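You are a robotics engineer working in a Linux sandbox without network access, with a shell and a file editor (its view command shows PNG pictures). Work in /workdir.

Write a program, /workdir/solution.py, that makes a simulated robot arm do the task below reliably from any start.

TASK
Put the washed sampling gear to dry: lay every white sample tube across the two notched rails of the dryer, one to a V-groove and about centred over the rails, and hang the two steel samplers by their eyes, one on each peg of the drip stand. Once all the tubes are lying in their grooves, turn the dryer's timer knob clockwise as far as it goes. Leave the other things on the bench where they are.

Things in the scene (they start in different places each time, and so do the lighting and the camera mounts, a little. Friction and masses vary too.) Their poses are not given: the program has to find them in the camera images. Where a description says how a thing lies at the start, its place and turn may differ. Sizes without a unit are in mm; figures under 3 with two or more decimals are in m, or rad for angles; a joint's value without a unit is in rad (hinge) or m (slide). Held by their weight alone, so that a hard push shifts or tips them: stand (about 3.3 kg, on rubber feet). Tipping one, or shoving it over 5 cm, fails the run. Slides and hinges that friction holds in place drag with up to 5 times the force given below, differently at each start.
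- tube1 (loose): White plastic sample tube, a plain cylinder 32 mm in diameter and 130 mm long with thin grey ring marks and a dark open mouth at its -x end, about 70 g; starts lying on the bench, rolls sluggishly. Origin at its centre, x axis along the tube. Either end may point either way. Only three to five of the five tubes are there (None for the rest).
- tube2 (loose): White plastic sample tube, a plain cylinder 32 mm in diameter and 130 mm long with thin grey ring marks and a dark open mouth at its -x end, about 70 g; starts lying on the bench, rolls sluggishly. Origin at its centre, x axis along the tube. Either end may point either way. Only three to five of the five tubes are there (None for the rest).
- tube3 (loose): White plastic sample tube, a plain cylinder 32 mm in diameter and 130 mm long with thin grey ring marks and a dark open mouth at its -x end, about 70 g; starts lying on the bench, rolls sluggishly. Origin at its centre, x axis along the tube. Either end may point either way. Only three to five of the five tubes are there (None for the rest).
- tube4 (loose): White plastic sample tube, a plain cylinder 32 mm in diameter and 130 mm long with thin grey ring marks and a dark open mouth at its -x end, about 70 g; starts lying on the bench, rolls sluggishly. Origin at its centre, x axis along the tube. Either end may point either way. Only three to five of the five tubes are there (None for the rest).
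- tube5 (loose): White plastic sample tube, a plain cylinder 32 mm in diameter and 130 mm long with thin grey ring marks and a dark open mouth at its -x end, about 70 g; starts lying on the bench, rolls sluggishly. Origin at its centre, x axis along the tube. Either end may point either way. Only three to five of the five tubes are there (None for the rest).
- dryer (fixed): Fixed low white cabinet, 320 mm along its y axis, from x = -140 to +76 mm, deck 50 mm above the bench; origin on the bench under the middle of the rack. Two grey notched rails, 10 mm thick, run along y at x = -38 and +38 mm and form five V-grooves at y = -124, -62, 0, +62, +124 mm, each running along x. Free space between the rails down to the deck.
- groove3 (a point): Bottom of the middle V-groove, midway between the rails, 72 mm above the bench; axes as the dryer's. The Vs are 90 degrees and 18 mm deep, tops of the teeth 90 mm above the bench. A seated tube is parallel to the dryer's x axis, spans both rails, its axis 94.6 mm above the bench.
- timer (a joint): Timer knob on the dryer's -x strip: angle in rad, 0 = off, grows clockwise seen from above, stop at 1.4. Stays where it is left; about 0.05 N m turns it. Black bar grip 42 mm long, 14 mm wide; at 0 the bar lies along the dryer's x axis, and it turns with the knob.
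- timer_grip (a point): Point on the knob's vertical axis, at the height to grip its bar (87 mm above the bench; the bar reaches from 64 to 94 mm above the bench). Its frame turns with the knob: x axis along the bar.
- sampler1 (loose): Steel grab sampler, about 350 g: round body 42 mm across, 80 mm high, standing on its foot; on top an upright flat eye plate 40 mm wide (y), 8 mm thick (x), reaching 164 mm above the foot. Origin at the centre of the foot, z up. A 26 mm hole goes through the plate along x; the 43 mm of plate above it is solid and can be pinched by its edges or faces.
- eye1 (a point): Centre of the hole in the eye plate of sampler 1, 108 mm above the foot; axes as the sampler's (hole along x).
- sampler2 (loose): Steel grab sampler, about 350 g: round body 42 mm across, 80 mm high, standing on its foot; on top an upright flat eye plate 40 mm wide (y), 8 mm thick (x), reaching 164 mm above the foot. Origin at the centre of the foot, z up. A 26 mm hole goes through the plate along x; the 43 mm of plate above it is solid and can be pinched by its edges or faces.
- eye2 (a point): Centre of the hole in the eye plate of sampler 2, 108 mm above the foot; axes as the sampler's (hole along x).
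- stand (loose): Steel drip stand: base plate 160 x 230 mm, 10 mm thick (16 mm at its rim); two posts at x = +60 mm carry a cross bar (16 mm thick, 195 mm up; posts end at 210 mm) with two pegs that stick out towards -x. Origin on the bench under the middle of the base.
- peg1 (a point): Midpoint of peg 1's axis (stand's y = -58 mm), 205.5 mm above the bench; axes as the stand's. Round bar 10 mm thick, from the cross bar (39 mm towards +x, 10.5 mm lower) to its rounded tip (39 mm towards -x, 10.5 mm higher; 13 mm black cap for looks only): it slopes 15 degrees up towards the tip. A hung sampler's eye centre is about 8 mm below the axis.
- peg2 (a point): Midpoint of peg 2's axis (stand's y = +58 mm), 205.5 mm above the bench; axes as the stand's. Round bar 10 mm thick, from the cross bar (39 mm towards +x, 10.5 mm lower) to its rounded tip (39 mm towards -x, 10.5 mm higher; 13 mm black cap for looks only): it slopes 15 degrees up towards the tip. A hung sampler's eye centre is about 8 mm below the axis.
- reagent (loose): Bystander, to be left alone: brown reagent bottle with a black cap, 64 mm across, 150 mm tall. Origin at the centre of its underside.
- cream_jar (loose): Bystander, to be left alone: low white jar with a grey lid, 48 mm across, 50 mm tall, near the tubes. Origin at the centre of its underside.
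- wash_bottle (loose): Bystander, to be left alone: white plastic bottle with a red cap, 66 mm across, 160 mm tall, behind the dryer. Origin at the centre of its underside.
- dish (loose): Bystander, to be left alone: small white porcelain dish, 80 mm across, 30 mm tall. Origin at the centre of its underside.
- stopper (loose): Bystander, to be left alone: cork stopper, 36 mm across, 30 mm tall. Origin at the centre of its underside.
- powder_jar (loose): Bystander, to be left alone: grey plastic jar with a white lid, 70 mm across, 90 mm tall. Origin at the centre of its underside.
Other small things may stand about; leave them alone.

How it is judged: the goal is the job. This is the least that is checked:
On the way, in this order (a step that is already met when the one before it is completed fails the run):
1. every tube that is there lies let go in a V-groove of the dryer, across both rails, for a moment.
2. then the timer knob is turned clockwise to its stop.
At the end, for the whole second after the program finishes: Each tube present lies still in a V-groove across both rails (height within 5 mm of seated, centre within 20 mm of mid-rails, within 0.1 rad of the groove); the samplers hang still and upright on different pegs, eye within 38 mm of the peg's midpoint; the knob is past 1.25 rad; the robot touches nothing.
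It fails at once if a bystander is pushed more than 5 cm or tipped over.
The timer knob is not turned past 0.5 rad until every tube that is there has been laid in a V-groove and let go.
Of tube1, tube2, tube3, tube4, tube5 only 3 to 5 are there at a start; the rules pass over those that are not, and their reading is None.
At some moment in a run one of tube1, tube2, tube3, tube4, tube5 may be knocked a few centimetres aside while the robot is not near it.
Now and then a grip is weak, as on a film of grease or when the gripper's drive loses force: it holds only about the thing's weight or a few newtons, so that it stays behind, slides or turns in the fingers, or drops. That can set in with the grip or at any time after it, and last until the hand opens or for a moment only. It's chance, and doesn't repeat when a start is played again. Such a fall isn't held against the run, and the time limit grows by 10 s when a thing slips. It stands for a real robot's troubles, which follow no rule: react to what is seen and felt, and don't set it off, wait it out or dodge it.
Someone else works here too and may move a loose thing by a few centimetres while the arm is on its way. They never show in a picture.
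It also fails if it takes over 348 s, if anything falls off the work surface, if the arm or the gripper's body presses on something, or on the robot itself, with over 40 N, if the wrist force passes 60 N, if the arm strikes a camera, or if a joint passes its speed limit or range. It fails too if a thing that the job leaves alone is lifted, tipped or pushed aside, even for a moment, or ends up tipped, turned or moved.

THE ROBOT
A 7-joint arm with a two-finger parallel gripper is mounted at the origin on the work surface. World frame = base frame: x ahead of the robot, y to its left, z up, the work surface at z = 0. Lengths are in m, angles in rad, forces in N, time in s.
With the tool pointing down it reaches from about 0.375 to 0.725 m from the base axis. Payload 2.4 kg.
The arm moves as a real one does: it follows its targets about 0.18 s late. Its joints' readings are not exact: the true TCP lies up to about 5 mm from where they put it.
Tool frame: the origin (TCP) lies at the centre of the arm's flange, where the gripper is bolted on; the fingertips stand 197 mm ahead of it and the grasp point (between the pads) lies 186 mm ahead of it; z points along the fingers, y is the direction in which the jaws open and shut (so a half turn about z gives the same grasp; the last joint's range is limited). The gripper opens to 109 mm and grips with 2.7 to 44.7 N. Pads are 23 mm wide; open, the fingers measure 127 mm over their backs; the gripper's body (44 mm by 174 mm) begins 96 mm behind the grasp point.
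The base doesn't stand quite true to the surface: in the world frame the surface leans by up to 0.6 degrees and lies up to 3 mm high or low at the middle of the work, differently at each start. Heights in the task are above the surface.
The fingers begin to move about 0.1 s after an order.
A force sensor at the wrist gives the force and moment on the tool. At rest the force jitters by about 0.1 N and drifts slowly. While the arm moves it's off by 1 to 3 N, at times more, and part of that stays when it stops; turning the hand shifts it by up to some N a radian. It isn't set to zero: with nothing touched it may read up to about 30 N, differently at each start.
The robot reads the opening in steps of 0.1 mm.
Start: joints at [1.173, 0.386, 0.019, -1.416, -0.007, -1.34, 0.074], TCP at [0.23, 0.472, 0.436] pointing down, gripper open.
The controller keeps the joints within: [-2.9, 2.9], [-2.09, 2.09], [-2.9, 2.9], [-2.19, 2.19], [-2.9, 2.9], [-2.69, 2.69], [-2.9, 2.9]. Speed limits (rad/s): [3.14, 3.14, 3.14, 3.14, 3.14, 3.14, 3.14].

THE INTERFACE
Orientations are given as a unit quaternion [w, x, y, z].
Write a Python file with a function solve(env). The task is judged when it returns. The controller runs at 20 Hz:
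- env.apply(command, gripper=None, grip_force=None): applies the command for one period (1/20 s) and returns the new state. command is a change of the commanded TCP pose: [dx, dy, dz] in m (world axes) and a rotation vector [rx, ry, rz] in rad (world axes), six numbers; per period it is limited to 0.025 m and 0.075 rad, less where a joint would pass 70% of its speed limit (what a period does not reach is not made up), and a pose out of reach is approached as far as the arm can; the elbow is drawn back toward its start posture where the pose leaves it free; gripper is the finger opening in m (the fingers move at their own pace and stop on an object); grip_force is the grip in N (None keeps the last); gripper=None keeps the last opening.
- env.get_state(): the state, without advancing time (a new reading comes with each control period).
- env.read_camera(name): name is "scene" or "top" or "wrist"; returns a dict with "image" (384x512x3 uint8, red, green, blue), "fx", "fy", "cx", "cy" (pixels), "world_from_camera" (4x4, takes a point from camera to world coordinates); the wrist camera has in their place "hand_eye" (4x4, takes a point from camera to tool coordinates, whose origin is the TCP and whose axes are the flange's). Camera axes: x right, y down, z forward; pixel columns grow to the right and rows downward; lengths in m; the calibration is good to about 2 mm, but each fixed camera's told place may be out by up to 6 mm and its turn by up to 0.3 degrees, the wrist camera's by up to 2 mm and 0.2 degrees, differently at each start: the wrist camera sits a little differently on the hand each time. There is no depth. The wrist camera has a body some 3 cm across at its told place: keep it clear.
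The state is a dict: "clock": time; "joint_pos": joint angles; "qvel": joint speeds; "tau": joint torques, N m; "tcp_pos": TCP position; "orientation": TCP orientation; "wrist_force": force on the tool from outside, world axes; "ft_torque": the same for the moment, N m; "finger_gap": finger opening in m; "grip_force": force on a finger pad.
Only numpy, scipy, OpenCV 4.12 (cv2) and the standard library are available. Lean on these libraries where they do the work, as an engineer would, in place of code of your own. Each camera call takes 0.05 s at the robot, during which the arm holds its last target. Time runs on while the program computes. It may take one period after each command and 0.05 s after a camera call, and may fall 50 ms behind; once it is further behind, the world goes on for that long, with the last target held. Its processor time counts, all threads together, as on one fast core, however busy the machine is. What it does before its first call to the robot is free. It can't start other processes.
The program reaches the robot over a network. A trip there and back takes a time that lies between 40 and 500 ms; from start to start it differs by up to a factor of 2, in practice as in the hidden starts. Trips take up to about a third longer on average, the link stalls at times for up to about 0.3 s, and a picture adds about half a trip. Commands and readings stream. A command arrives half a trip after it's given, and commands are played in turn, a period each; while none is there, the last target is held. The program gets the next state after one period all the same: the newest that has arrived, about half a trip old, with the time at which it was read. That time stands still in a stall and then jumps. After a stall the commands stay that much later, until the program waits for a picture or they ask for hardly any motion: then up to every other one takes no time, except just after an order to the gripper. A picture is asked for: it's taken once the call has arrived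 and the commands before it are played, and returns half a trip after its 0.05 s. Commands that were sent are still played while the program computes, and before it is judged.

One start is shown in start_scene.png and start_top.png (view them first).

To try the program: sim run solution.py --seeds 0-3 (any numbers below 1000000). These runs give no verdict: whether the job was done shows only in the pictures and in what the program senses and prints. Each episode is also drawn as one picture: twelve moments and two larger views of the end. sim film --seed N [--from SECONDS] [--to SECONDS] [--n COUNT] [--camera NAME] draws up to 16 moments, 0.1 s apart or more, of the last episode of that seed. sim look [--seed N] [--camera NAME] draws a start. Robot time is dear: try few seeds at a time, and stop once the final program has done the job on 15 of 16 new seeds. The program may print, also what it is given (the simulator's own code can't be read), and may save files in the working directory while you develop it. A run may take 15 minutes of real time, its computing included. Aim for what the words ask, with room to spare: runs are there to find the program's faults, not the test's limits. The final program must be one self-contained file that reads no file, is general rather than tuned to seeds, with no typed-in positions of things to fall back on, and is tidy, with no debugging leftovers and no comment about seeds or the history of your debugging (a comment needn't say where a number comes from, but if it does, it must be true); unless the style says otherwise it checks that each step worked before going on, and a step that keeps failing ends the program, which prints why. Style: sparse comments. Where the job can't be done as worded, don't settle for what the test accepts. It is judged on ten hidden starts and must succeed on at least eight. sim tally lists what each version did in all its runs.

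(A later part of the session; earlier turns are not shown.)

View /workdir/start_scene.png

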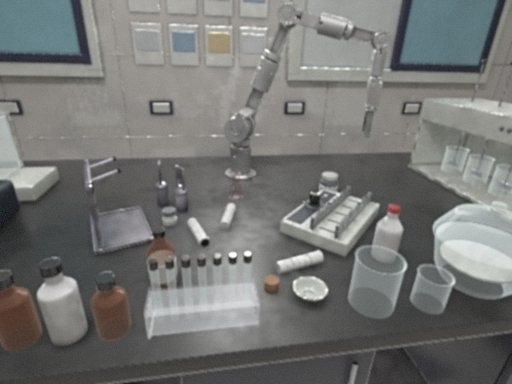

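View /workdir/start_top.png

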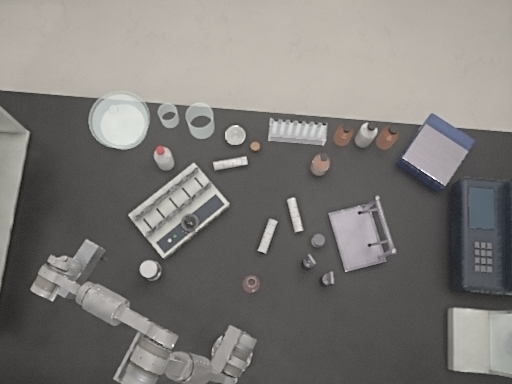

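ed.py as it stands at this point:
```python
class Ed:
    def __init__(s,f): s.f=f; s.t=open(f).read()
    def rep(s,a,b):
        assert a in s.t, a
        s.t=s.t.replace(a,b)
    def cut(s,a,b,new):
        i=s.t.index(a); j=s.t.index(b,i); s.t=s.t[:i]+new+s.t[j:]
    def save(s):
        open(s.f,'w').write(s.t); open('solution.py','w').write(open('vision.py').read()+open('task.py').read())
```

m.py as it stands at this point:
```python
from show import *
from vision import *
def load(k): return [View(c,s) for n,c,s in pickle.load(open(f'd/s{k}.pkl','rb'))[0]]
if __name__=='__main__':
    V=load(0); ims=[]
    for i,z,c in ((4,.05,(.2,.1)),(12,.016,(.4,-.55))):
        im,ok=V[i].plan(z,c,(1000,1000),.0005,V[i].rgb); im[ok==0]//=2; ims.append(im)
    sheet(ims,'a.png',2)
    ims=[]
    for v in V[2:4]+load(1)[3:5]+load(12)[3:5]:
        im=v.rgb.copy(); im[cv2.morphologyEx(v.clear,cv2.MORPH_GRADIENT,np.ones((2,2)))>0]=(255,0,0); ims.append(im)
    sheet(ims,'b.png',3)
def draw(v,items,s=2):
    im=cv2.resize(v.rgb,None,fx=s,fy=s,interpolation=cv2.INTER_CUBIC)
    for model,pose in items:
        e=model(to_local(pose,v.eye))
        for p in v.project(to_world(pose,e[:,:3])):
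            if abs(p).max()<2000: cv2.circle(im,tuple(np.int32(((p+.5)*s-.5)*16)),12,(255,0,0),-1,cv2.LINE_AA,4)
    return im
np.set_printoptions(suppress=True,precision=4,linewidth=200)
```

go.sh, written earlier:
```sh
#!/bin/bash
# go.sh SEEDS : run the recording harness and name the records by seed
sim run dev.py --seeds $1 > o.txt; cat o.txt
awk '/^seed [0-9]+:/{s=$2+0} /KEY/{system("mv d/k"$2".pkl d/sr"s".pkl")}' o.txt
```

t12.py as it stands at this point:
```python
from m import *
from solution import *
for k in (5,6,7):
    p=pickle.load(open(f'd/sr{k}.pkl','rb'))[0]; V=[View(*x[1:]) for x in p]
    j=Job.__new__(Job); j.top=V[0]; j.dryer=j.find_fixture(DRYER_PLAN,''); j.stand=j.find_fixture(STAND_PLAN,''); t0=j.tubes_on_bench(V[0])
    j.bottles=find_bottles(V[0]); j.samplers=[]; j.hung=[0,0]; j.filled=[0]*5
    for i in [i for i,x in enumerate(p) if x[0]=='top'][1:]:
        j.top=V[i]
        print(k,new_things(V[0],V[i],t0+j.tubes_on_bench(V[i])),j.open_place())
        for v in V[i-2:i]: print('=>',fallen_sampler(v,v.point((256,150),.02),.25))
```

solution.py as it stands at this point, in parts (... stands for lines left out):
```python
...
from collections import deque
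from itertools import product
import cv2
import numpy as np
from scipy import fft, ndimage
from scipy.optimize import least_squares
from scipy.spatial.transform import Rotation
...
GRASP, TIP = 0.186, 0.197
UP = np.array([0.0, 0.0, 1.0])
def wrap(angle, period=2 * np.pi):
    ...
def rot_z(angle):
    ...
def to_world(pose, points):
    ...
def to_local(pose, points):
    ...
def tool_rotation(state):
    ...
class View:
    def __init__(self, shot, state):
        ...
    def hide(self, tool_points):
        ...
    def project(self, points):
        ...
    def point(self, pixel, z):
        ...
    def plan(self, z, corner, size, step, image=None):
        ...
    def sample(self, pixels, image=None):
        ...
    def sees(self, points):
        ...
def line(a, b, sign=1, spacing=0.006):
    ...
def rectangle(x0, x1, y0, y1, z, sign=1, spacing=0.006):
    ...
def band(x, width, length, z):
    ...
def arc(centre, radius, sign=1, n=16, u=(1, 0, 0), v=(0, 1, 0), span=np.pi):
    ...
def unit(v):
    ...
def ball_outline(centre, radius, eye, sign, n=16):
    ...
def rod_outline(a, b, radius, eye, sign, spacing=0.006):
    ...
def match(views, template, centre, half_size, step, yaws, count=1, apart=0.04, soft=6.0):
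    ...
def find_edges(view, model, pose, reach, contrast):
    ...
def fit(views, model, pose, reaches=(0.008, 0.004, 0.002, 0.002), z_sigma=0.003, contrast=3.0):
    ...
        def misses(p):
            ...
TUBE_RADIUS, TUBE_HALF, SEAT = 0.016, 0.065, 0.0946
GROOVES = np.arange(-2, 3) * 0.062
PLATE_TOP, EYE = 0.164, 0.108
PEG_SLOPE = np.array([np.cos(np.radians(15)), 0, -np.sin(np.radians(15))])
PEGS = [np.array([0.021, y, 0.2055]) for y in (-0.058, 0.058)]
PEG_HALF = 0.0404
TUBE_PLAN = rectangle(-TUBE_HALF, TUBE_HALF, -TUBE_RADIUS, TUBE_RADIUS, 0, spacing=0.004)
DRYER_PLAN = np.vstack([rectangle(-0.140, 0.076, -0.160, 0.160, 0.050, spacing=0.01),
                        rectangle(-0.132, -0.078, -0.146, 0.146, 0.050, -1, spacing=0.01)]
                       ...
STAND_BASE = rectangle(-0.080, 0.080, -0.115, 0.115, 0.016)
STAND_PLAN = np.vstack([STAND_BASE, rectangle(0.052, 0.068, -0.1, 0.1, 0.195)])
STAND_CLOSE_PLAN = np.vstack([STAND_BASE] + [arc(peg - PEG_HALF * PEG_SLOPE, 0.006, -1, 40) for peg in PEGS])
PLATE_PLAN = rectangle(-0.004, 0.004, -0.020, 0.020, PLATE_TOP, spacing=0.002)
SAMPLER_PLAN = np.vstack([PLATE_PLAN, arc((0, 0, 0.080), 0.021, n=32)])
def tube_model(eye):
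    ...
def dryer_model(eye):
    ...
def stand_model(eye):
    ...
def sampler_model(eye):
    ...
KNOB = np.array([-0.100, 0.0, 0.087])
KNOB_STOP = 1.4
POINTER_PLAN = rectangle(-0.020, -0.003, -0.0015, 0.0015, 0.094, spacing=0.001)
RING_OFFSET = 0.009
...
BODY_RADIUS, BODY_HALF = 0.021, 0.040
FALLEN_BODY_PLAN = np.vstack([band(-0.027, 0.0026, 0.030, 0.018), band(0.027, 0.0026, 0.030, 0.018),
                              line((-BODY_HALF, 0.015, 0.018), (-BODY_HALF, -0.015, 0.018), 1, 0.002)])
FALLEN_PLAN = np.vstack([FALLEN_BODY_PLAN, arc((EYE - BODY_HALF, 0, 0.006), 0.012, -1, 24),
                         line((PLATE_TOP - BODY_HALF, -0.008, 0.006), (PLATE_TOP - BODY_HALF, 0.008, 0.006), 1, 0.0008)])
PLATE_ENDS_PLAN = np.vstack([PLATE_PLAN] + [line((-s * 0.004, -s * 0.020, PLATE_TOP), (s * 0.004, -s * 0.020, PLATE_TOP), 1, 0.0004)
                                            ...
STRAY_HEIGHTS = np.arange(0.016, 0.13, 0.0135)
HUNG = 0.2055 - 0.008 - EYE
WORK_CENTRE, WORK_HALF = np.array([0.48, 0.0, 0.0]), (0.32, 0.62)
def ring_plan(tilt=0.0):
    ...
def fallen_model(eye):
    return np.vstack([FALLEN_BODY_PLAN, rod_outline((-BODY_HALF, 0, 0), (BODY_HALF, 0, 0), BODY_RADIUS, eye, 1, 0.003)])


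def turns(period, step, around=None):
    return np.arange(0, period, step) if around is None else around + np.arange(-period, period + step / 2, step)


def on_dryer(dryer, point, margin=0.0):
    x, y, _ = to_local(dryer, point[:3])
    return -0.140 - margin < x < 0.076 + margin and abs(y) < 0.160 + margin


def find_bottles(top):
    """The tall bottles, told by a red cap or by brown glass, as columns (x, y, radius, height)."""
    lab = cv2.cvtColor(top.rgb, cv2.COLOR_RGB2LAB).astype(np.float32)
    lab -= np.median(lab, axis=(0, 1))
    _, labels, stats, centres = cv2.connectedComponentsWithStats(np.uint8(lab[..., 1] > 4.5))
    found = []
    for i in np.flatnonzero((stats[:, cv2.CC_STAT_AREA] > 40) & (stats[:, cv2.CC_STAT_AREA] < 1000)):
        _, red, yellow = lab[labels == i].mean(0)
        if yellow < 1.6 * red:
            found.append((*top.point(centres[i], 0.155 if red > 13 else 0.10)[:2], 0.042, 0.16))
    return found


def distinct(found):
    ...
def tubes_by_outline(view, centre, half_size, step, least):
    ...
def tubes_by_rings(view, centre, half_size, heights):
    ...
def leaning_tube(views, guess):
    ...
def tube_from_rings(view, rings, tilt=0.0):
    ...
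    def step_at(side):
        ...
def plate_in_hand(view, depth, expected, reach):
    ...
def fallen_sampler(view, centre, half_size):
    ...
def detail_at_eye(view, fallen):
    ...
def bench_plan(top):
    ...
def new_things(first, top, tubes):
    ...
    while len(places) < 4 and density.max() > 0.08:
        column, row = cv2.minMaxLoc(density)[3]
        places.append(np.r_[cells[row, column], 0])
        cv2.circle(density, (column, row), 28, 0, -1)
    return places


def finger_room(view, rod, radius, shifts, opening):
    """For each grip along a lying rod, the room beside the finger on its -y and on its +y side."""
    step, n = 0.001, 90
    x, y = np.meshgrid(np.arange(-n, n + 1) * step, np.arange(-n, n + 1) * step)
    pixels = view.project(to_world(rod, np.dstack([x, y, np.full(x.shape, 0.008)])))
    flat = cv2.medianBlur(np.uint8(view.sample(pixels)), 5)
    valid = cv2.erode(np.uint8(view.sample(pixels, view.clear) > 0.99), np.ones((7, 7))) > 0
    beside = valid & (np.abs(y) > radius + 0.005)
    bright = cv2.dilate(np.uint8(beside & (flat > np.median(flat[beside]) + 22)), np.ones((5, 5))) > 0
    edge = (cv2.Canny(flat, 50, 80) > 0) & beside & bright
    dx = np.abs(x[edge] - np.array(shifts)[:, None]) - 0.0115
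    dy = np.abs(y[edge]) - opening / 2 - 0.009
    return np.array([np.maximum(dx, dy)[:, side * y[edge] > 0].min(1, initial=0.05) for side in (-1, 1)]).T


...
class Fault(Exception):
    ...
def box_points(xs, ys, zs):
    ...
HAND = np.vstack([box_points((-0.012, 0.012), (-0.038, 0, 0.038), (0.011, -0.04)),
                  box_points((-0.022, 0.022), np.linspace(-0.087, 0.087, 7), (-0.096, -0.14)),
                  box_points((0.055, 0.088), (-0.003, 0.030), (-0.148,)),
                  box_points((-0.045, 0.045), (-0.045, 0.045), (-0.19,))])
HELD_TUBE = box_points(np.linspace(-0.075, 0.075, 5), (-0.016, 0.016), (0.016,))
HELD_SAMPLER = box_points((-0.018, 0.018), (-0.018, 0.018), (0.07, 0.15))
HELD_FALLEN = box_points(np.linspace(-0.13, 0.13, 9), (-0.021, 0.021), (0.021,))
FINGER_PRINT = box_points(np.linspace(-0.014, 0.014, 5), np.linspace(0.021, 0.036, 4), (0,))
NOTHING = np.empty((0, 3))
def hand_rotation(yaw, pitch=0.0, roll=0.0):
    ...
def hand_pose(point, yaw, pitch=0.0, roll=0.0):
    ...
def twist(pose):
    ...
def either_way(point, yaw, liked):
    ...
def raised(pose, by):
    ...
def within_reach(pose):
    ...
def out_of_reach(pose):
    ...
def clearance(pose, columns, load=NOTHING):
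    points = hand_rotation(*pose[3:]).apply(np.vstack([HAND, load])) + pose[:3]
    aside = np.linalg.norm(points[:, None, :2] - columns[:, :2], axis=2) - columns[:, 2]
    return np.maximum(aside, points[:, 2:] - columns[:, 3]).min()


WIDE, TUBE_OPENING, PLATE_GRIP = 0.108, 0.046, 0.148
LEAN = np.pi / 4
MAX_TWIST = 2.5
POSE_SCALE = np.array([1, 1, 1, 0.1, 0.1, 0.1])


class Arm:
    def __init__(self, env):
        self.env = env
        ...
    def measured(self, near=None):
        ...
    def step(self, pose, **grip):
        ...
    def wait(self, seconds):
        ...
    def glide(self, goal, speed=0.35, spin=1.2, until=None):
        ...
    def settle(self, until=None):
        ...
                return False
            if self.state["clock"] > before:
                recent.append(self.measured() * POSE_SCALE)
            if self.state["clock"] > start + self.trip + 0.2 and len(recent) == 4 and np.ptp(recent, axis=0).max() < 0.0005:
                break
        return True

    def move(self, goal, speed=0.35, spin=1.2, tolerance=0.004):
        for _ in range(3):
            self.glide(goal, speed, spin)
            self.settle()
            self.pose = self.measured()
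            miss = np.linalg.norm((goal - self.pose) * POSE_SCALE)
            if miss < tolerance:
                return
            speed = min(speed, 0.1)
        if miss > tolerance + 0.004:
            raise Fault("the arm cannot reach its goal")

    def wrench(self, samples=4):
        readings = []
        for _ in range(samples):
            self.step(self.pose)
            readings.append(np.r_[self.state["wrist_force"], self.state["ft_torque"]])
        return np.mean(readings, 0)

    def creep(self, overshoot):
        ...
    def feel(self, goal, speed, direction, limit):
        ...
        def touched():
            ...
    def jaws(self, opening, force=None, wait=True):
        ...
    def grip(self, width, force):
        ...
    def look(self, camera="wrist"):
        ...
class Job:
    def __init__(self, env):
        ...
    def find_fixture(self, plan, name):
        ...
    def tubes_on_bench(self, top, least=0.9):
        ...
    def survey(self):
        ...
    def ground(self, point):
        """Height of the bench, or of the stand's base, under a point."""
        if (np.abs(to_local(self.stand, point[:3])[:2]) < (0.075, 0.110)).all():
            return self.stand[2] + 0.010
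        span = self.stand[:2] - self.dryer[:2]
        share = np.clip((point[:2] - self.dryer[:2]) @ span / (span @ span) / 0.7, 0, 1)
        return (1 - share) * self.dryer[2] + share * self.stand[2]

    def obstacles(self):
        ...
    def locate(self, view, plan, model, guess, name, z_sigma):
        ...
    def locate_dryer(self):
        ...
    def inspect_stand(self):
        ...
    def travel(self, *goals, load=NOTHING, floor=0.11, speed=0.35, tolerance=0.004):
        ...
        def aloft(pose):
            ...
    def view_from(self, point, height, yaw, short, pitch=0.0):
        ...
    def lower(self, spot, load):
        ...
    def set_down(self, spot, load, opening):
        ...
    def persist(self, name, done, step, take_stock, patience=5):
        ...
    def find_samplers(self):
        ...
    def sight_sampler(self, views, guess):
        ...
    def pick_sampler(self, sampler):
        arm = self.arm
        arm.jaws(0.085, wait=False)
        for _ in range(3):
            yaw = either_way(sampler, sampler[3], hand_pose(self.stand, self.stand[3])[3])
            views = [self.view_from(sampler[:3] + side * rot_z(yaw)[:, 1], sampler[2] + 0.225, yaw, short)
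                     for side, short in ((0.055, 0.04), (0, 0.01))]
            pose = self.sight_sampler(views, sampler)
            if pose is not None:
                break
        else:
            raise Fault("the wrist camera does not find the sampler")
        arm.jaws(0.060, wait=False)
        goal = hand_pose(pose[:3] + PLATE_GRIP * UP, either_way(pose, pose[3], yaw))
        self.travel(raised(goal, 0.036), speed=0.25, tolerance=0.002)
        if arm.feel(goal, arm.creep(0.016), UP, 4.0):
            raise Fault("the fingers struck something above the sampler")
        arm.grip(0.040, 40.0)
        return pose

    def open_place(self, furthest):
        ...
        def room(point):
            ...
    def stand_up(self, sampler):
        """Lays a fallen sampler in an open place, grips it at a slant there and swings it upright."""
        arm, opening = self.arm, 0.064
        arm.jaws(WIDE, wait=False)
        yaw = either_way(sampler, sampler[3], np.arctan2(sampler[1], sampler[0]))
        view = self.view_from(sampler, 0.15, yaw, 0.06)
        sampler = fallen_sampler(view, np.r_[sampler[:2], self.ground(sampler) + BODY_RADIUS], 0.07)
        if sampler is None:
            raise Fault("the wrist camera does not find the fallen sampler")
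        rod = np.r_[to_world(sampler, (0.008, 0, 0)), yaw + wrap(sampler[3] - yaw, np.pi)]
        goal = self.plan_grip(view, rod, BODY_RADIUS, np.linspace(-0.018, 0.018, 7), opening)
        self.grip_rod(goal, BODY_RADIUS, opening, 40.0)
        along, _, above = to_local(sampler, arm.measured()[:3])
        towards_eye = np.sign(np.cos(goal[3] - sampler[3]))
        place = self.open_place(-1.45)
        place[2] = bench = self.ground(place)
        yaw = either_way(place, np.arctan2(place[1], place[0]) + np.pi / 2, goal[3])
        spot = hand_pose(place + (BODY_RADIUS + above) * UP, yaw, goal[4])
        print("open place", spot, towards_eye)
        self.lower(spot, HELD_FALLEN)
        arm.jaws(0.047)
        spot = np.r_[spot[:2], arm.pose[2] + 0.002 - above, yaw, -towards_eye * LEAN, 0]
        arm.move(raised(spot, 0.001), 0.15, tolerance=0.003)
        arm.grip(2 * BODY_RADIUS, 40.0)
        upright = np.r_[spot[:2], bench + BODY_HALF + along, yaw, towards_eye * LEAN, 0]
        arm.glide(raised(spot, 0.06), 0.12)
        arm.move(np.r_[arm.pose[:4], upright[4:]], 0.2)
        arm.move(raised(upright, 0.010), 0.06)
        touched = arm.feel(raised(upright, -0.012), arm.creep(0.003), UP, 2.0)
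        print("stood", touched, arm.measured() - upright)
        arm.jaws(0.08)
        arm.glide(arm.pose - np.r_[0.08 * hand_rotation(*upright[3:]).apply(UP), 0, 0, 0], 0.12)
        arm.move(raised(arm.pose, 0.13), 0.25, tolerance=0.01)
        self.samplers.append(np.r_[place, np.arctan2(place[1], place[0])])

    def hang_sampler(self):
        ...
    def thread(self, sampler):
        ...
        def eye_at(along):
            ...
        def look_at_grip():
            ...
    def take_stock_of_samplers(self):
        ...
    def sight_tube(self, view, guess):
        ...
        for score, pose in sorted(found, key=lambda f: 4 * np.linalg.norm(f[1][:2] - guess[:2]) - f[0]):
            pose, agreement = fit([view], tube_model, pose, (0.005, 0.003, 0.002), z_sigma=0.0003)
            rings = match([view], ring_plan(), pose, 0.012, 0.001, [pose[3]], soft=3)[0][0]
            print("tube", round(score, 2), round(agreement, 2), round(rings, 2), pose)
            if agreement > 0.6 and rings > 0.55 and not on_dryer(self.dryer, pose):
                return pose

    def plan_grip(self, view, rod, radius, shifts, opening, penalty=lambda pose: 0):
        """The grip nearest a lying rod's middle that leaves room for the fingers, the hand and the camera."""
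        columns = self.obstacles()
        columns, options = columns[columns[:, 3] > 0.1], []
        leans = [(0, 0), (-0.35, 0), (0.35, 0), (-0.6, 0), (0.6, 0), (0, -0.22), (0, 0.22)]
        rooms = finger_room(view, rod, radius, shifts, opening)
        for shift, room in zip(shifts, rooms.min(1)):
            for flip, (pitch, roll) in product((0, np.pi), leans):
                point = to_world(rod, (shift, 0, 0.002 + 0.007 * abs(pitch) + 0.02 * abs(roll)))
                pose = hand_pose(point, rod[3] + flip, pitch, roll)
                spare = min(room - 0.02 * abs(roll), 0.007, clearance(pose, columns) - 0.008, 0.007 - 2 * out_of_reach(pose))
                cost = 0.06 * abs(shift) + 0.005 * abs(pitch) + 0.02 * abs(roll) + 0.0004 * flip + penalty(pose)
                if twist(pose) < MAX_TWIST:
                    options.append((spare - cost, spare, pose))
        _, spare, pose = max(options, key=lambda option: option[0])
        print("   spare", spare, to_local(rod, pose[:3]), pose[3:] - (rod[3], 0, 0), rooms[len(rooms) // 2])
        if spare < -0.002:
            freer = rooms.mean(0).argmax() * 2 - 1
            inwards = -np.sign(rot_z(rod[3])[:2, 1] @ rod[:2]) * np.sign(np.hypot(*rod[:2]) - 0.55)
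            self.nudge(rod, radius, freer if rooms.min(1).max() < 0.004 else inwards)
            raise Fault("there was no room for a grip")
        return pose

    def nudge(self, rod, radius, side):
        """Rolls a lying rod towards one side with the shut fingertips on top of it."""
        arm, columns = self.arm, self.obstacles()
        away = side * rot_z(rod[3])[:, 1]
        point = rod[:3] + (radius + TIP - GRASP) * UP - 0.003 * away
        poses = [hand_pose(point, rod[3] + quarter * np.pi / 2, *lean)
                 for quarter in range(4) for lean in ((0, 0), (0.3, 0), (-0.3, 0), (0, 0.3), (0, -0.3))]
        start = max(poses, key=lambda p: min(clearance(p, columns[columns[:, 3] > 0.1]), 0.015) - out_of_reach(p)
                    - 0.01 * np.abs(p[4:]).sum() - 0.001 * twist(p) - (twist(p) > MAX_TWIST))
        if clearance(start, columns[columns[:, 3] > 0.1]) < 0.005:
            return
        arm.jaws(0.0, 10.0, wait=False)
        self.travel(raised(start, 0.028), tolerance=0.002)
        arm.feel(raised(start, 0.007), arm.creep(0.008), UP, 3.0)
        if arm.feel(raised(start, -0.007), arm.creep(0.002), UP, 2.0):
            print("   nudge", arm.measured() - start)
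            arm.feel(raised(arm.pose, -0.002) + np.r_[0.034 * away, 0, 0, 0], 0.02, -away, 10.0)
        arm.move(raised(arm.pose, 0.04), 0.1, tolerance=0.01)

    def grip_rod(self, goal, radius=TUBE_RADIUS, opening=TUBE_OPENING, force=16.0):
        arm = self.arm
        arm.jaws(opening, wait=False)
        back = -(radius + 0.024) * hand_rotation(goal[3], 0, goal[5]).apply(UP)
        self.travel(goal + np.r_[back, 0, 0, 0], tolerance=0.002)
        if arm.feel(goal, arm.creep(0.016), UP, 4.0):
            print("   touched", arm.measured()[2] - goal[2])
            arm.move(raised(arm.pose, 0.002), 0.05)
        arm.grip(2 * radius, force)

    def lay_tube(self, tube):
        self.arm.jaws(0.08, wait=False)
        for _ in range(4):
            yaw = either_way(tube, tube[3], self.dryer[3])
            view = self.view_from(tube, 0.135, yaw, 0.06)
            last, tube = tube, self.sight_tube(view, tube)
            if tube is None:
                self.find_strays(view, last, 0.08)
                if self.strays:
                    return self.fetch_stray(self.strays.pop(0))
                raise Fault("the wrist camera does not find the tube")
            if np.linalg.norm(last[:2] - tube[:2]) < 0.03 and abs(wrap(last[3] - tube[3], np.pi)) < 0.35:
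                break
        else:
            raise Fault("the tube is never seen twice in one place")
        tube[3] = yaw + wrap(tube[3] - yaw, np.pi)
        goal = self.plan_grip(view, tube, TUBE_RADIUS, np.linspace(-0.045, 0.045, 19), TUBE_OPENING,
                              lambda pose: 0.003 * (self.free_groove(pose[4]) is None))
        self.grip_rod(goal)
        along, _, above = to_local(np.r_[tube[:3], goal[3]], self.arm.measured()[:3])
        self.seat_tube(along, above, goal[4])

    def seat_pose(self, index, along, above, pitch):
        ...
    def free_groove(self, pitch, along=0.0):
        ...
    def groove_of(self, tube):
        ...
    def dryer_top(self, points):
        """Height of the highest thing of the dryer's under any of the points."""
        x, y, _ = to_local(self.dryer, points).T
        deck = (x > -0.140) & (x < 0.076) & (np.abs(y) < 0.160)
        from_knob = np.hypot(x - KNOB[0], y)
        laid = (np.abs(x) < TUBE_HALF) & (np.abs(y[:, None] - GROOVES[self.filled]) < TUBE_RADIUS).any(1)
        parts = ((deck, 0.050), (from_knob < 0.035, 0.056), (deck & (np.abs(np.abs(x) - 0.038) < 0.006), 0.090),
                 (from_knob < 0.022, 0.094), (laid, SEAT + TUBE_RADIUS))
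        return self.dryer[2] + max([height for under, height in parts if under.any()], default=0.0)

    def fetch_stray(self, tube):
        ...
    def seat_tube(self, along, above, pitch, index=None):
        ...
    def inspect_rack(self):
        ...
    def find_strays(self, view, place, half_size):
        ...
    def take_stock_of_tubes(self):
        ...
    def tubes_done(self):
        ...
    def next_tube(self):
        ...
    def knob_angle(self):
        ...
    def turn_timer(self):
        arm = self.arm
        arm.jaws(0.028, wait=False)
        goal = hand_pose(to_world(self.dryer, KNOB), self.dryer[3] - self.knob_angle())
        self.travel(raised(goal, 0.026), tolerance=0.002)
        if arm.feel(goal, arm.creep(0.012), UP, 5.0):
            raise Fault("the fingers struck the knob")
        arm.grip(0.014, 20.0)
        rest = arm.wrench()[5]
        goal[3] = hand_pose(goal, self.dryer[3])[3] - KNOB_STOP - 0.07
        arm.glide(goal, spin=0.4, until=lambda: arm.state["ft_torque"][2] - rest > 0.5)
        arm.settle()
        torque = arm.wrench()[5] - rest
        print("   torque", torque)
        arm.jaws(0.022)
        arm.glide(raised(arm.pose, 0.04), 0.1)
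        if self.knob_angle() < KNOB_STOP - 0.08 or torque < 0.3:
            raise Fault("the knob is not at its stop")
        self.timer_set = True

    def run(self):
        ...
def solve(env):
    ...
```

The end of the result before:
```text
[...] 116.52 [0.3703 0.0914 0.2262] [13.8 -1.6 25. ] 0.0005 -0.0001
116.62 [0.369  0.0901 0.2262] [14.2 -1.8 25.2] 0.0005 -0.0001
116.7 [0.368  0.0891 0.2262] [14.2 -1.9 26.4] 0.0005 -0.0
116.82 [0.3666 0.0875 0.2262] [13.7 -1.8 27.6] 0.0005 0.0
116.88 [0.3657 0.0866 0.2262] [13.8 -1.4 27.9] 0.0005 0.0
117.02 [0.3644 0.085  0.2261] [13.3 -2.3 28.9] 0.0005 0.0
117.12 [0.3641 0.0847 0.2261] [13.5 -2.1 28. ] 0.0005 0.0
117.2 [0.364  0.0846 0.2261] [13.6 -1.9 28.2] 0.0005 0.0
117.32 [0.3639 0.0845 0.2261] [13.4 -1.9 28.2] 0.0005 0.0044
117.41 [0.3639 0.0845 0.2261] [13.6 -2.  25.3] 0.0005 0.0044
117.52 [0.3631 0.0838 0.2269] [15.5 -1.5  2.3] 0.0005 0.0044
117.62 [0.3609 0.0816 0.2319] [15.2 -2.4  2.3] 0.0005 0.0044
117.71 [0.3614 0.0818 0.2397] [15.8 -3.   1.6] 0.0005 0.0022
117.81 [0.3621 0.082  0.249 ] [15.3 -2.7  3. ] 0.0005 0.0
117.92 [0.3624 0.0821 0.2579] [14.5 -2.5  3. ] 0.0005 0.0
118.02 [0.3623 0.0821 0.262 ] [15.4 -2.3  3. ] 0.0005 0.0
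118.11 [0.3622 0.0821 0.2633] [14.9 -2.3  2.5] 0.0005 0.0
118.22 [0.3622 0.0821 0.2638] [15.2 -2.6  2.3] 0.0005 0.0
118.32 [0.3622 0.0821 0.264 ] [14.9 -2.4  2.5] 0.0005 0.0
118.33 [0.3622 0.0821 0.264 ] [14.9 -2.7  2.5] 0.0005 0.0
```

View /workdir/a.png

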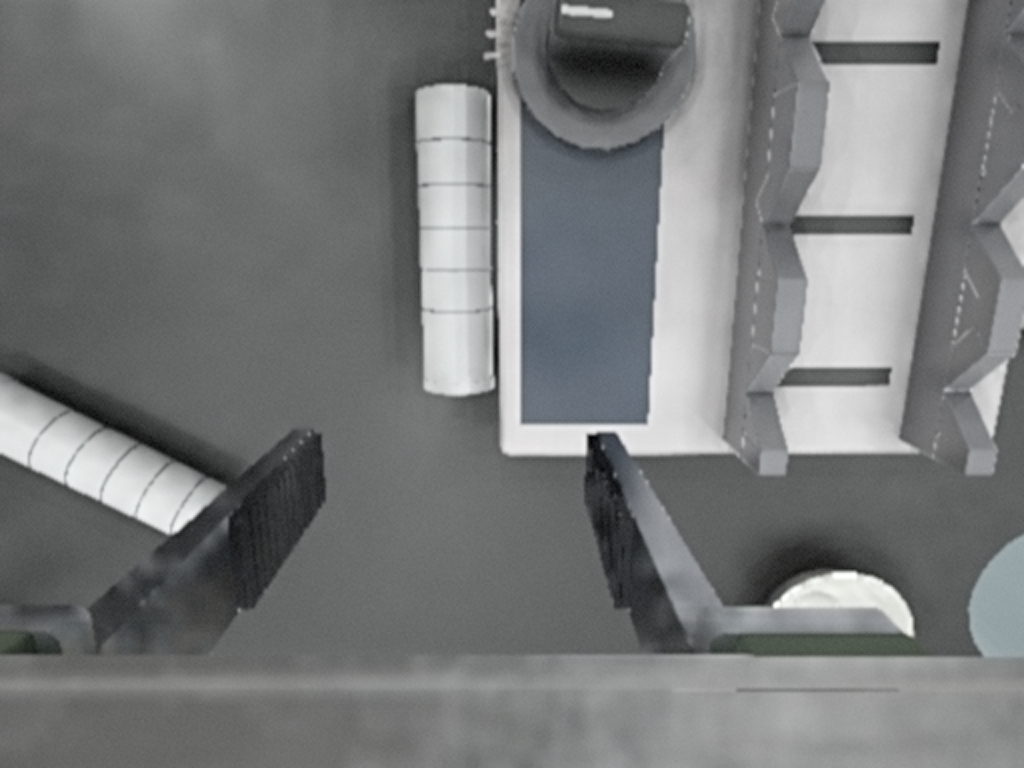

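```bash
cd /workdir; python3 - <<'E'
from ed import Ed
e=Ed('task.py')
e.cut("def finger_room(","# -------",'''def finger_room(view, rod, radius, shifts, opening, is_solid):
    """For each grip along a lying rod, the room beside the finger on its -y and on its +y side."""
    x, y = np.meshgrid(np.arange(-90, 91) * 0.001, np.arange(-90, 91) * 0.001)
    points = to_world(rod, np.dstack([x, y, np.full(x.shape, 0.008)]))
    pixels = view.project(points)
    flat = cv2.medianBlur(np.uint8(view.sample(pixels)), 5)
    valid = cv2.erode(np.uint8(view.sample(pixels, view.clear) > 0.99), np.ones((7, 7))) > 0
    beside = valid & (np.abs(y) > radius + 0.005)
    bench = min(np.median(flat[beside & (side * y > 0)]) for side in (-1, 1))
    own = np.median(flat[(np.abs(x) < 0.03) & (np.abs(y) < 0.008)])
    near_bright = cv2.dilate(np.uint8(beside & (flat > bench + 22)), np.ones((5, 5))) > 0
    taken = beside & ((cv2.Canny(flat, 50, 80) > 0) & near_bright | (flat > bench + max(60, 0.75 * (own - bench))))
    taken |= is_solid(points) & (np.abs(y) > radius)
    dx = np.abs(x[taken] - np.array(shifts)[:, None]) - 0.0115
    dy = np.abs(y[taken]) - opening / 2 - 0.009
    return np.array([np.maximum(dx, dy)[:, side * y[taken] > 0].min(1, initial=0.05) for side in (-1, 1)]).T


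''')
e.cut("def on_dryer(","def find_bottles",'''def on_dryer(dryer, points, margin=0.0):
    local = to_local(dryer, np.asarray(points)[..., :3])
    return (np.abs(local[..., :2] - (-0.032, 0)) < np.array([0.108, 0.160]) + margin).all(-1)


def on_stand(stand, points, margin=0.0):
    return (np.abs(to_local(stand, np.asarray(points)[..., :3])[..., :2]) < np.array([0.080, 0.115]) + margin).all(-1)


''')
e.rep("if (np.abs(to_local(self.stand, point[:3])[:2]) < (0.075, 0.110)).all():","if on_stand(self.stand, point, -0.005):")
e.rep("deck = (x > -0.140) & (x < 0.076) & (np.abs(y) < 0.160)","deck = on_dryer(self.dryer, points)")
e.cut("    def move(self","    def wrench",'''    def move(self, goal, speed=0.35, tolerance=0.004):
        rest, going_down = self.state["wrist_force"][2], goal[2] < self.pose[2] - 0.005

        def bumped():
            return going_down and self.state["wrist_force"][2] - rest > 15

        for _ in range(3):
            if not (self.glide(goal, speed, until=bumped) and self.settle(bumped)):
                self.glide(raised(self.measured(), 0.01), 0.4)
                raise Fault("the hand came down on something")
            self.pose = self.measured()
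            miss = np.linalg.norm((goal - self.pose) * POSE_SCALE)
            if miss < tolerance:
                return
            speed = min(speed, 0.1)
        if miss > tolerance + 0.004:
            raise Fault("the arm cannot reach its goal")

''')
e.cut("    def plan_grip(","    def nudge(",'''    def plan_grip(self, view, rod, radius, shifts, opening, penalty=lambda pose: 0):
        """The grip nearest a lying rod's middle that leaves room for fingers, hand and camera, and the room left."""
        columns = self.obstacles()
        columns = columns[columns[:, 3] > 0.1]
        leans = [(0, 0), (-0.35, 0), (0.35, 0), (-0.6, 0), (0.6, 0), (0, -0.22), (0, 0.22)]

        def is_solid(points):
            return on_dryer(self.dryer, points) | (on_stand(self.stand, points) & ~on_stand(self.stand, rod))

        def best_grip(rod, rooms):
            options = []
            for (shift, room), flip, (pitch, roll) in product(zip(shifts, rooms), (0, np.pi), leans):
                point = to_world(rod, (shift, 0, 0.002 + 0.007 * abs(pitch) + 0.02 * abs(roll)))
                pose = hand_pose(point, rod[3] + flip, pitch, roll)
                spare = min(room - 0.02 * abs(roll), clearance(pose, columns) - 0.006, ENOUGH_ROOM - 2 * out_of_reach(pose))
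                cost = 0.06 * abs(shift) + 0.005 * abs(pitch) + 0.02 * abs(roll) + 0.0004 * flip + penalty(pose)
                if twist(pose) < MAX_TWIST:
                    options.append((spare - cost - 0.02 * (spare < 0.0005), spare, pose))
            return max(options, key=lambda option: option[0])

        rooms = finger_room(view, rod, radius, shifts, opening, is_solid)
        _, spare, pose = best_grip(rod, rooms.min(1))
        print("   spare", spare, to_local(rod, pose[:3]), pose[3:] - (rod[3], 0, 0), rooms[len(rooms) // 2])
        if spare < 0.0005:
            def promise(side):
                moved = np.r_[to_world(rod, (0, side * 0.02, 0)), rod[3]]
                return best_grip(moved, (rooms + side * np.array([0.02, -0.02])).min(1))[0]

            self.nudge(rod, radius, max((-1, 1), key=promise))
            raise Fault("there was no room for a grip")
        return pose, spare

''')
e.rep("goal = self.plan_grip(view, rod,","goal, spare = self.plan_grip(view, rod,"); e.rep("self.grip_rod(goal, BODY_RADIUS, opening, 40.0)","self.grip_rod(goal, spare, BODY_RADIUS, opening, 40.0)")
e.rep("        goal = self.plan_grip(view, tube, TUBE_RADIUS, np.linspace(-0.045, 0.045, 19), TUBE_OPENING,\n                              lambda","        goal, spare = self.plan_grip(view, tube, TUBE_RADIUS, np.linspace(-0.045, 0.045, 19), TUBE_OPENING,\n                                     lambda")
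e.rep("        self.grip_rod(goal)\n","        self.grip_rod(goal, spare)\n")
e.cut("    def grip_rod(","    def lay_tube",'''    def grip_rod(self, goal, spare=0.0, radius=TUBE_RADIUS, opening=TUBE_OPENING, force=16.0):
        arm = self.arm
        arm.jaws(opening, wait=False)
        self.travel(goal - np.r_[0.052 * hand_rotation(goal[3], 0, goal[5]).apply(UP), 0, 0, 0], tolerance=0.002)
        if arm.feel(goal, arm.creep(0.011 if spare >= ENOUGH_ROOM else 0.005), UP, 4.0):
            print("   touched", arm.measured()[2] - goal[2])
            if arm.measured()[2] > goal[2] + 0.008:
                raise Fault("a finger came down on something")
            arm.move(raised(arm.pose, 0.002), 0.05)
        arm.grip(2 * radius, force)

''')
e.rep("MAX_TWIST = 2.5","ENOUGH_ROOM = 0.007\nMAX_TWIST = 2.5")
e.rep("arm.feel(raised(arm.pose, -0.002) + np.r_[0.034 * away, 0, 0, 0], 0.02, -away, 10.0)\n        arm.move(raised(arm.pose, 0.04), 0.1, tolerance=0.01)",
      "arm.feel(raised(arm.pose, -0.001) + np.r_[0.04 * away, 0, 0, 0], 0.02, -away, 10.0)\n        arm.glide(raised(arm.pose, 0.04), 0.1)")
e.rep("if arm.feel(goal, arm.creep(0.016), UP, 4.0):\n            raise Fault(\"the fingers struck something above","if arm.feel(goal, arm.creep(0.010), UP, 4.0):\n            raise Fault(\"the fingers struck something above")
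e.rep("arm.feel(goal, arm.creep(0.012), UP, 5.0)","arm.feel(goal, arm.creep(0.008), UP, 5.0)")
e.save()
E
cat > t14.py <<'E'
from m import *
from solution import *
import re
# replay the clearance test on recorded tube views
for k in (19,20,3,14,18,4):
    p=pickle.load(open(f'd/sr{k}.pkl','rb'))[0]; V=[View(*x[1:]) for x in p]
    j=Job.__new__(Job); j.top=V[0]; j.dryer=j.find_fixture(DRYER_PLAN,''); j.stand=j.find_fixture(STAND_PLAN,'')
    j.dryer=fit([V[1]],dryer_model,j.dryer,(.015,.008,.004,.002))[0]; out=[]
    for v,x in zip(V,p):
        if v.tool is not None and abs(x[2]['finger_gap']-.08)<.002:
            g=v.point((240,130),.016); r=tubes_by_outline(v,g,.02,.002,.8)
            if r:
                t=fit([v],tube_model,r[0][1],z_sigma=.002)[0]
                out.append(finger_room(v,t,.016,[0],.046,lambda P:on_dryer(j.dryer,P))[0].round(3).tolist())
    print(k,out)
E
python3 t14.py; rm hook.py; ./go.sh 21-24 | grep -v -e "^    cand" -e "^    rings" -e "^    bench" -e "in hand" -e "^    peg"
```

```text
19 [[0.031, 0.05], [0.022, 0.027], [0.05, 0.042], [-0.011, 0.05]]
20 [[0.049, 0.016], [0.05, 0.05], [0.019, 0.05], [-0.012, 0.05], [0.001, 0.05]]
3 [[0.027, 0.022], [0.05, 0.014], [0.05, 0.05], [0.05, 0.05], [0.05, -0.01], [0.05, 0.05], [0.05, 0.05], [0.05, 0.05]]
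14 [[0.017, 0.036], [0.05, 0.05], [0.05, 0.013], [0.05, 0.05], [0.05, -0.01], [0.017, 0.022], [0.05, 0.05]]
18 [[-0.01, 0.05], [0.008, 0.046]]
4 [[0.043, 0.043], [0.05, 0.05], [0.05, 0.05], [0.017, 0.05], [0.05, 0.05]]
seed 21: ran (209.15 s, 2.61 s of it while the program computed)
  peaks (forces smoothed over 0.04 s; joint_speed as a share of its limit): {'wrist_N': 17.2, 'joint_speed': 0.54}; upsets: ['tube2 knocked at 41.8 s']
  printed:
    dryer 0.82 0.94 [ 0.5991  0.2802 -0.0061  0.85  ]
    stand 0.77 0.84 [ 0.3963 -0.3624  0.0033  5.2852]
    places [0.89, 0.87, 0.64, 0.63] [array([ 0.39 , -0.212]), array([ 0.528, -0.236])]
    sampler 0.83 [ 0.38   -0.216   0.0033  2.16  ]
    hanging the samplers: the sampler has slid in the fingers; trying again
    stand 0.81 0.8 [ 0.3946 -0.3636  0.0036  5.28  ]
    places [0.88, 0.87, 0.64, 0.64] [array([ 0.392, -0.208]), array([ 0.528, -0.236]), array([ 0.372, -0.234])]
    fallen 0.4768138825893402 [ 0.4362 -0.1352  0.0246  1.82  ]
    sampler 0.83 [ 0.382  -0.214   0.0036  2.16  ]
    stand 0.87 0.72 [ 0.3964 -0.3632  0.0028  5.2802]
       lowered 0.009121894984008228
    stand 0.76 0.81 [ 0.3959 -0.3629  0.0028  5.2825]
    sampler 0.84 [ 0.518  -0.2435  0.0028  1.62  ]
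    stand 0.83 0.69 [ 0.3967 -0.3636  0.0017  5.2847]
       lowered 0.006395291728982316
    stand 0.71 0.76 [ 0.396  -0.3629  0.0024  5.2815]
    t 96.2917
    tube 0.9 0.99 0.87 [0.6139 0.031  0.014  2.0673]
       spare 0.007 [0.    0.    0.002] [0. 0. 0.] [0.0165 0.0245]
       seat 4 True [ 0.0011 -0.0008  0.0017]
    tube 0.89 1.0 0.88 [0.4545 0.0518 0.0145 0.4382]
       spare 0.007 [0.    0.    0.002] [0. 0. 0.] [0.05 0.05]
       seat 3 False [ 0.0007 -0.0012  0.    ]
    tube 0.92 1.0 0.89 [ 0.6229 -0.0823  0.0158  1.8697]
       spare 0.007 [0.    0.    0.002] [0. 0. 0.] [0.05 0.05]
       seat 2 True [ 0.0009 -0.0008  0.0025]
    tube 0.92 1.0 0.89 [ 0.4371 -0.1299  0.0177  1.7837]
       spare 0.007 [0.    0.    0.002] [0. 0. 0.] [0.05 0.05]
    The grip feels weak; gripping again
       seat 1 True [ 0.0009 -0.0007  0.0014]
    tube 0.96 1.0 0.67 [ 0.704  -0.1782  0.0171  0.9783]
       spare 0.007 [ 0.025 -0.     0.002] [-0.  0.  0.] [0.02   0.0495]
       seat 0 False [-0.0001  0.0003  0.    ]
    rack [-0.     -0.0624  0.0946] 1
    rack [0.0003 0.     0.0946] 2
    rack [0.0008 0.0594 0.0947] 3
    rack [-0.0009 -0.1198  0.0946] 0
    rack [0.0015 0.1223 0.0947] 4
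    t 190.3083
    knob 0.954807698726654 [-0.1001 -0.001   0.    ] 0.1399999999999999
       torque 1.0463014126276136
    knob 0.9679714441299438 [-0.1005 -0.0005  0.    ] 1.3799999999999992
    rack [-0.0012 -0.1211  0.0946] 0
    rack [-0.     -0.0012  0.0946] 2
    rack [-0.0003 -0.0588  0.0946] 1
    rack [0.0012 0.1196 0.0946] 4
    rack [0.0005 0.063  0.0947] 3
    KEY 11490
seed 22: ran (153.27 s, 2.39 s of it while the program computed)
  peaks (forces smoothed over 0.04 s; joint_speed as a share of its limit): {'wrist_N': 29.04, 'joint_speed': 0.48}
  printed:
    dryer 0.82 0.97 [ 0.5186  0.2571 -0.0088  0.8255]
    stand 0.83 0.94 [ 0.4559 -0.467  -0.0028  5.1692]
    places [0.9, 0.8, 0.65, 0.62] [array([ 0.488, -0.208]), array([ 0.458, -0.304])]
    sampler 0.84 [ 0.462  -0.3015 -0.0028  2.7   ]
    stand 0.9 0.83 [ 0.4567 -0.4674 -0.0041  5.1671]
       lowered 0.008446074337125187
    stand 0.79 0.88 [ 0.4563 -0.4669 -0.0034  5.1691]
    sampler 0.89 [ 0.4915 -0.206  -0.0039  1.17  ]
    stand 0.85 0.83 [ 0.4562 -0.467  -0.0032  5.1674]
       lowered 0.008131135462345535
    stand 0.74 0.78 [ 0.4556 -0.467  -0.0026  5.1665]
    t 60.75
    tube 0.92 1.0 0.88 [ 0.507  -0.0818  0.0114  0.9178]
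       spare 0.007 [0.    0.    0.002] [-0.  0.  0.] [0.021 0.05 ]
       seat 4 True [ 0.0012 -0.001   0.0014]
    tube 0.94 1.0 0.9 [ 0.6945 -0.0725  0.0111  0.1768]
       spare 0.007 [0.    0.    0.002] [-0.  0.  0.] [0.05   0.0345]
       seat 3 True [ 0.0017 -0.0002  0.0027]
    tube 0.95 1.0 0.89 [ 0.5704 -0.1652  0.0123  1.4715]
       spare 0.007 [0.    0.    0.002] [-0.  0.  0.] [0.05 0.05]
       seat 2 True [ 0.0009 -0.001   0.0024]
    rack [0.002  0.0605 0.0947] 3
    rack [ 0.0001 -0.001   0.0947] 2
    rack [0.0015 0.117  0.0946] 4
    t 116.8583
    knob 0.967287540435791 [-0.101  -0.0009  0.    ] 0.1599999999999998
       torque 0.1979238764941717
    knob 0.9644601941108704 [-0.1005 -0.0005  0.    ] 1.3599999999999992
    setting the timer: the knob is not at its stop; trying again
    dryer 0.69 0.65 [ 0.5187  0.2575 -0.0086  0.8246]
    knob 0.9655452966690063 [-0.101 -0.001  0.   ] 1.3599999999999992
       torque 0.6588253493806102
    knob 0.9657220840454102 [-0.101 -0.001  0.   ] 1.3599999999999992
    rack [-0.0005 -0.0017  0.0946] 2
    rack [0.0013 0.0599 0.0946] 3
    rack [0.0007 0.1178 0.0946] 4
    KEY 1180
seed 23: ran (161.84 s, 2.03 s of it while the program computed)
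  peaks (forces smoothed over 0.04 s; joint_speed as a share of its limit): {'wrist_N': 10.78, 'joint_speed': 0.56}; upsets: ['tube1 was moved 27 mm at 3.6 s', 'tube5 knocked at 34.1 s']
  printed:
    dryer 0.88 0.96 [ 0.5364  0.2698 -0.0034  0.7167]
    stand 0.82 0.92 [ 0.4697 -0.4645  0.0035  4.8923]
    places [0.91, 0.78, 0.66, 0.66] [array([ 0.416, -0.344]), array([ 0.3  , -0.346])]
    sampler 0.87 [ 0.42   -0.3375  0.0035  1.08  ]
    stand 0.88 0.92 [ 0.47   -0.4656  0.0033  4.8932]
       lowered 0.007480831488101497
    stand 0.8 0.87 [ 0.4699 -0.4641  0.0028  4.8922]
    sampler 0.82 [ 0.3025 -0.3365  0.0028  2.97  ]
    stand 0.87 0.86 [ 0.47   -0.465   0.0033  4.8933]
       lowered 0.007105405215906052
    stand 0.75 0.81 [ 0.4698 -0.464   0.0034  4.893 ]
    t 65.425
    tube 0.89 0.99 0.89 [0.5894 0.0389 0.0157 0.3756]
       spare 0.007 [0.    0.    0.002] [-0.  0.  0.] [0.03  0.009]
       seat 4 False [0.0002 0.0001 0.    ]
    tube 0.91 0.97 0.92 [ 0.4516 -0.0787  0.0174  2.976 ]
       spare 0.007 [0.    0.    0.002] [0. 0. 0.] [0.05 0.05]
       seat 3 False [0.0008 0.     0.0008]
    tube 0.93 1.0 0.91 [ 0.6176 -0.0873  0.0173  2.3852]
       spare 0.007 [0.    0.    0.002] [0. 0. 0.] [0.05 0.05]
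       seat 2 False [0.0011 0.0004 0.0012]
    tube 0.94 1.0 0.88 [ 0.5414 -0.2673  0.0194  0.7614]
       spare 0.007 [0.    0.    0.002] [0. 0. 0.] [0.0445 0.05  ]
    The grip feels weak; gripping again
       seat 1 True [ 0.0002 -0.0002  0.0026]
    rack [0.0009 0.0007 0.0947] 2
    rack [0.0016 0.1192 0.0946] 4
    rack [0.0008 0.0617 0.0947] 3
    rack [-0.0003 -0.0609  0.0947] 1
    t 143.0833
    knob 0.9615849852561951 [-0.1005  0.0005  0.    ] -1.1102230246251565e-16
       torque 1.0255470697806097
    knob 0.9636927843093872 [-0.101  -0.0001  0.    ] 1.4199999999999993
    rack [0.0009 0.0007 0.0947] 2
    rack [0.0016 0.1207 0.0946] 4
    rack [0.0008 0.0631 0.0947] 3
    rack [-0.0003 -0.0609  0.0947] 1
    KEY 65968
seed 24: ran (173.62 s, 2.39 s of it while the program computed)
  peaks (forces smoothed over 0.04 s; joint_speed as a share of its limit): {'wrist_N': 8.92, 'joint_speed': 0.51}; upsets: ['tube2 knocked at 30.8 s', 'tube1 was moved 35 mm at 40.6 s']
  printed:
    dryer 0.87 0.93 [ 0.5763  0.308  -0.0038  0.7965]
    stand 0.83 0.84 [ 0.4402 -0.4516 -0.0038  5.0687]
    places [0.84, 0.79, 0.69, 0.67] [array([ 0.416, -0.254]), array([ 0.29 , -0.328])]
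    sampler 0.83 [ 0.295  -0.336  -0.0038  0.45  ]
    stand 0.86 0.75 [ 0.4406 -0.4528 -0.0059  5.0664]
       lowered 0.009453722538591808
    stand 0.77 0.67 [ 0.4407 -0.4524 -0.0053  5.0721]
    sampler 0.83 [ 0.421  -0.2565 -0.0053  0.18  ]
    The grip feels weak; gripping again
    stand 0.84 0.71 [ 0.4406 -0.4525 -0.007   5.0686]
       lowered 0.009991533811631287
    stand 0.71 0.6 [ 0.4408 -0.4525 -0.0055  5.0703]
    t 64.7417
    tube 0.89 0.88 0.87 [0.5265 0.0393 0.0114 1.3719]
       spare 0.007 [0.    0.    0.002] [0. 0. 0.] [0.0425 0.05  ]
       seat 4 False [ 0.0022 -0.003   0.0002]
    tube 0.89 0.88 0.88 [ 0.6463 -0.034   0.0112  0.2404]
       spare 0.007 [0.    0.    0.002] [0. 0. 0.] [0.019 0.05 ]
       seat 3 False [ 0.0019 -0.0028  0.0007]
    tube 0.91 0.95 0.87 [ 0.4361 -0.0826  0.011   1.6835]
       spare 0.007 [0.    0.    0.002] [-0.  0.  0.] [0.012 0.05 ]
       seat 2 False [ 0.0016 -0.0035  0.0006]
    tube 0.91 0.88 0.84 [ 0.707  -0.1015  0.0111  0.0529]
       spare 0.007 [0.    0.    0.002] [0. 0. 0.] [0.05 0.05]
       seat 1 False [ 0.0014 -0.0033  0.0006]
    tube 0.94 0.95 0.88 [ 0.5494 -0.1943  0.0107  2.2461]
       spare 0.007 [0.    0.    0.002] [-0.  0.  0.] [0.05   0.0485]
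       seat 0 False [ 0.0017 -0.0033  0.0009]
    rack [-0.0018 -0.0033  0.0946] 2
    rack [ 0.0006 -0.1184  0.0946] 0
    rack [-0.0005  0.0614  0.0947] 3
    rack [ 0.0001 -0.0593  0.0946] 1
    rack [-0.0024  0.1175  0.0946] 4
    t 155.0583
    knob 0.9618578553199768 [-0.1015 -0.0015  0.    ] 0.1399999999999999
       torque 0.6115450954921792
    knob 0.9622943997383118 [-0.1015 -0.0015  0.    ] 1.3999999999999992
    rack [ 0.0002 -0.1225  0.0947] 0
    rack [-0.0002 -0.0621  0.0947] 1
    rack [-0.0021  0.0015  0.0947] 2
    rack [-0.0008  0.0601  0.0947] 3
    rack [-0.0025  0.1196  0.0947] 4
    KEY 87901
seed 21 drawn, picture: /workdir/pics/film_40_21.png
seed 22 drawn, picture: /workdir/pics/film_40_22.png
seed 23 drawn, picture: /workdir/pics/film_40_23.png
seed 24 drawn, picture: /workdir/pics/film_40_24.png
4 run
```

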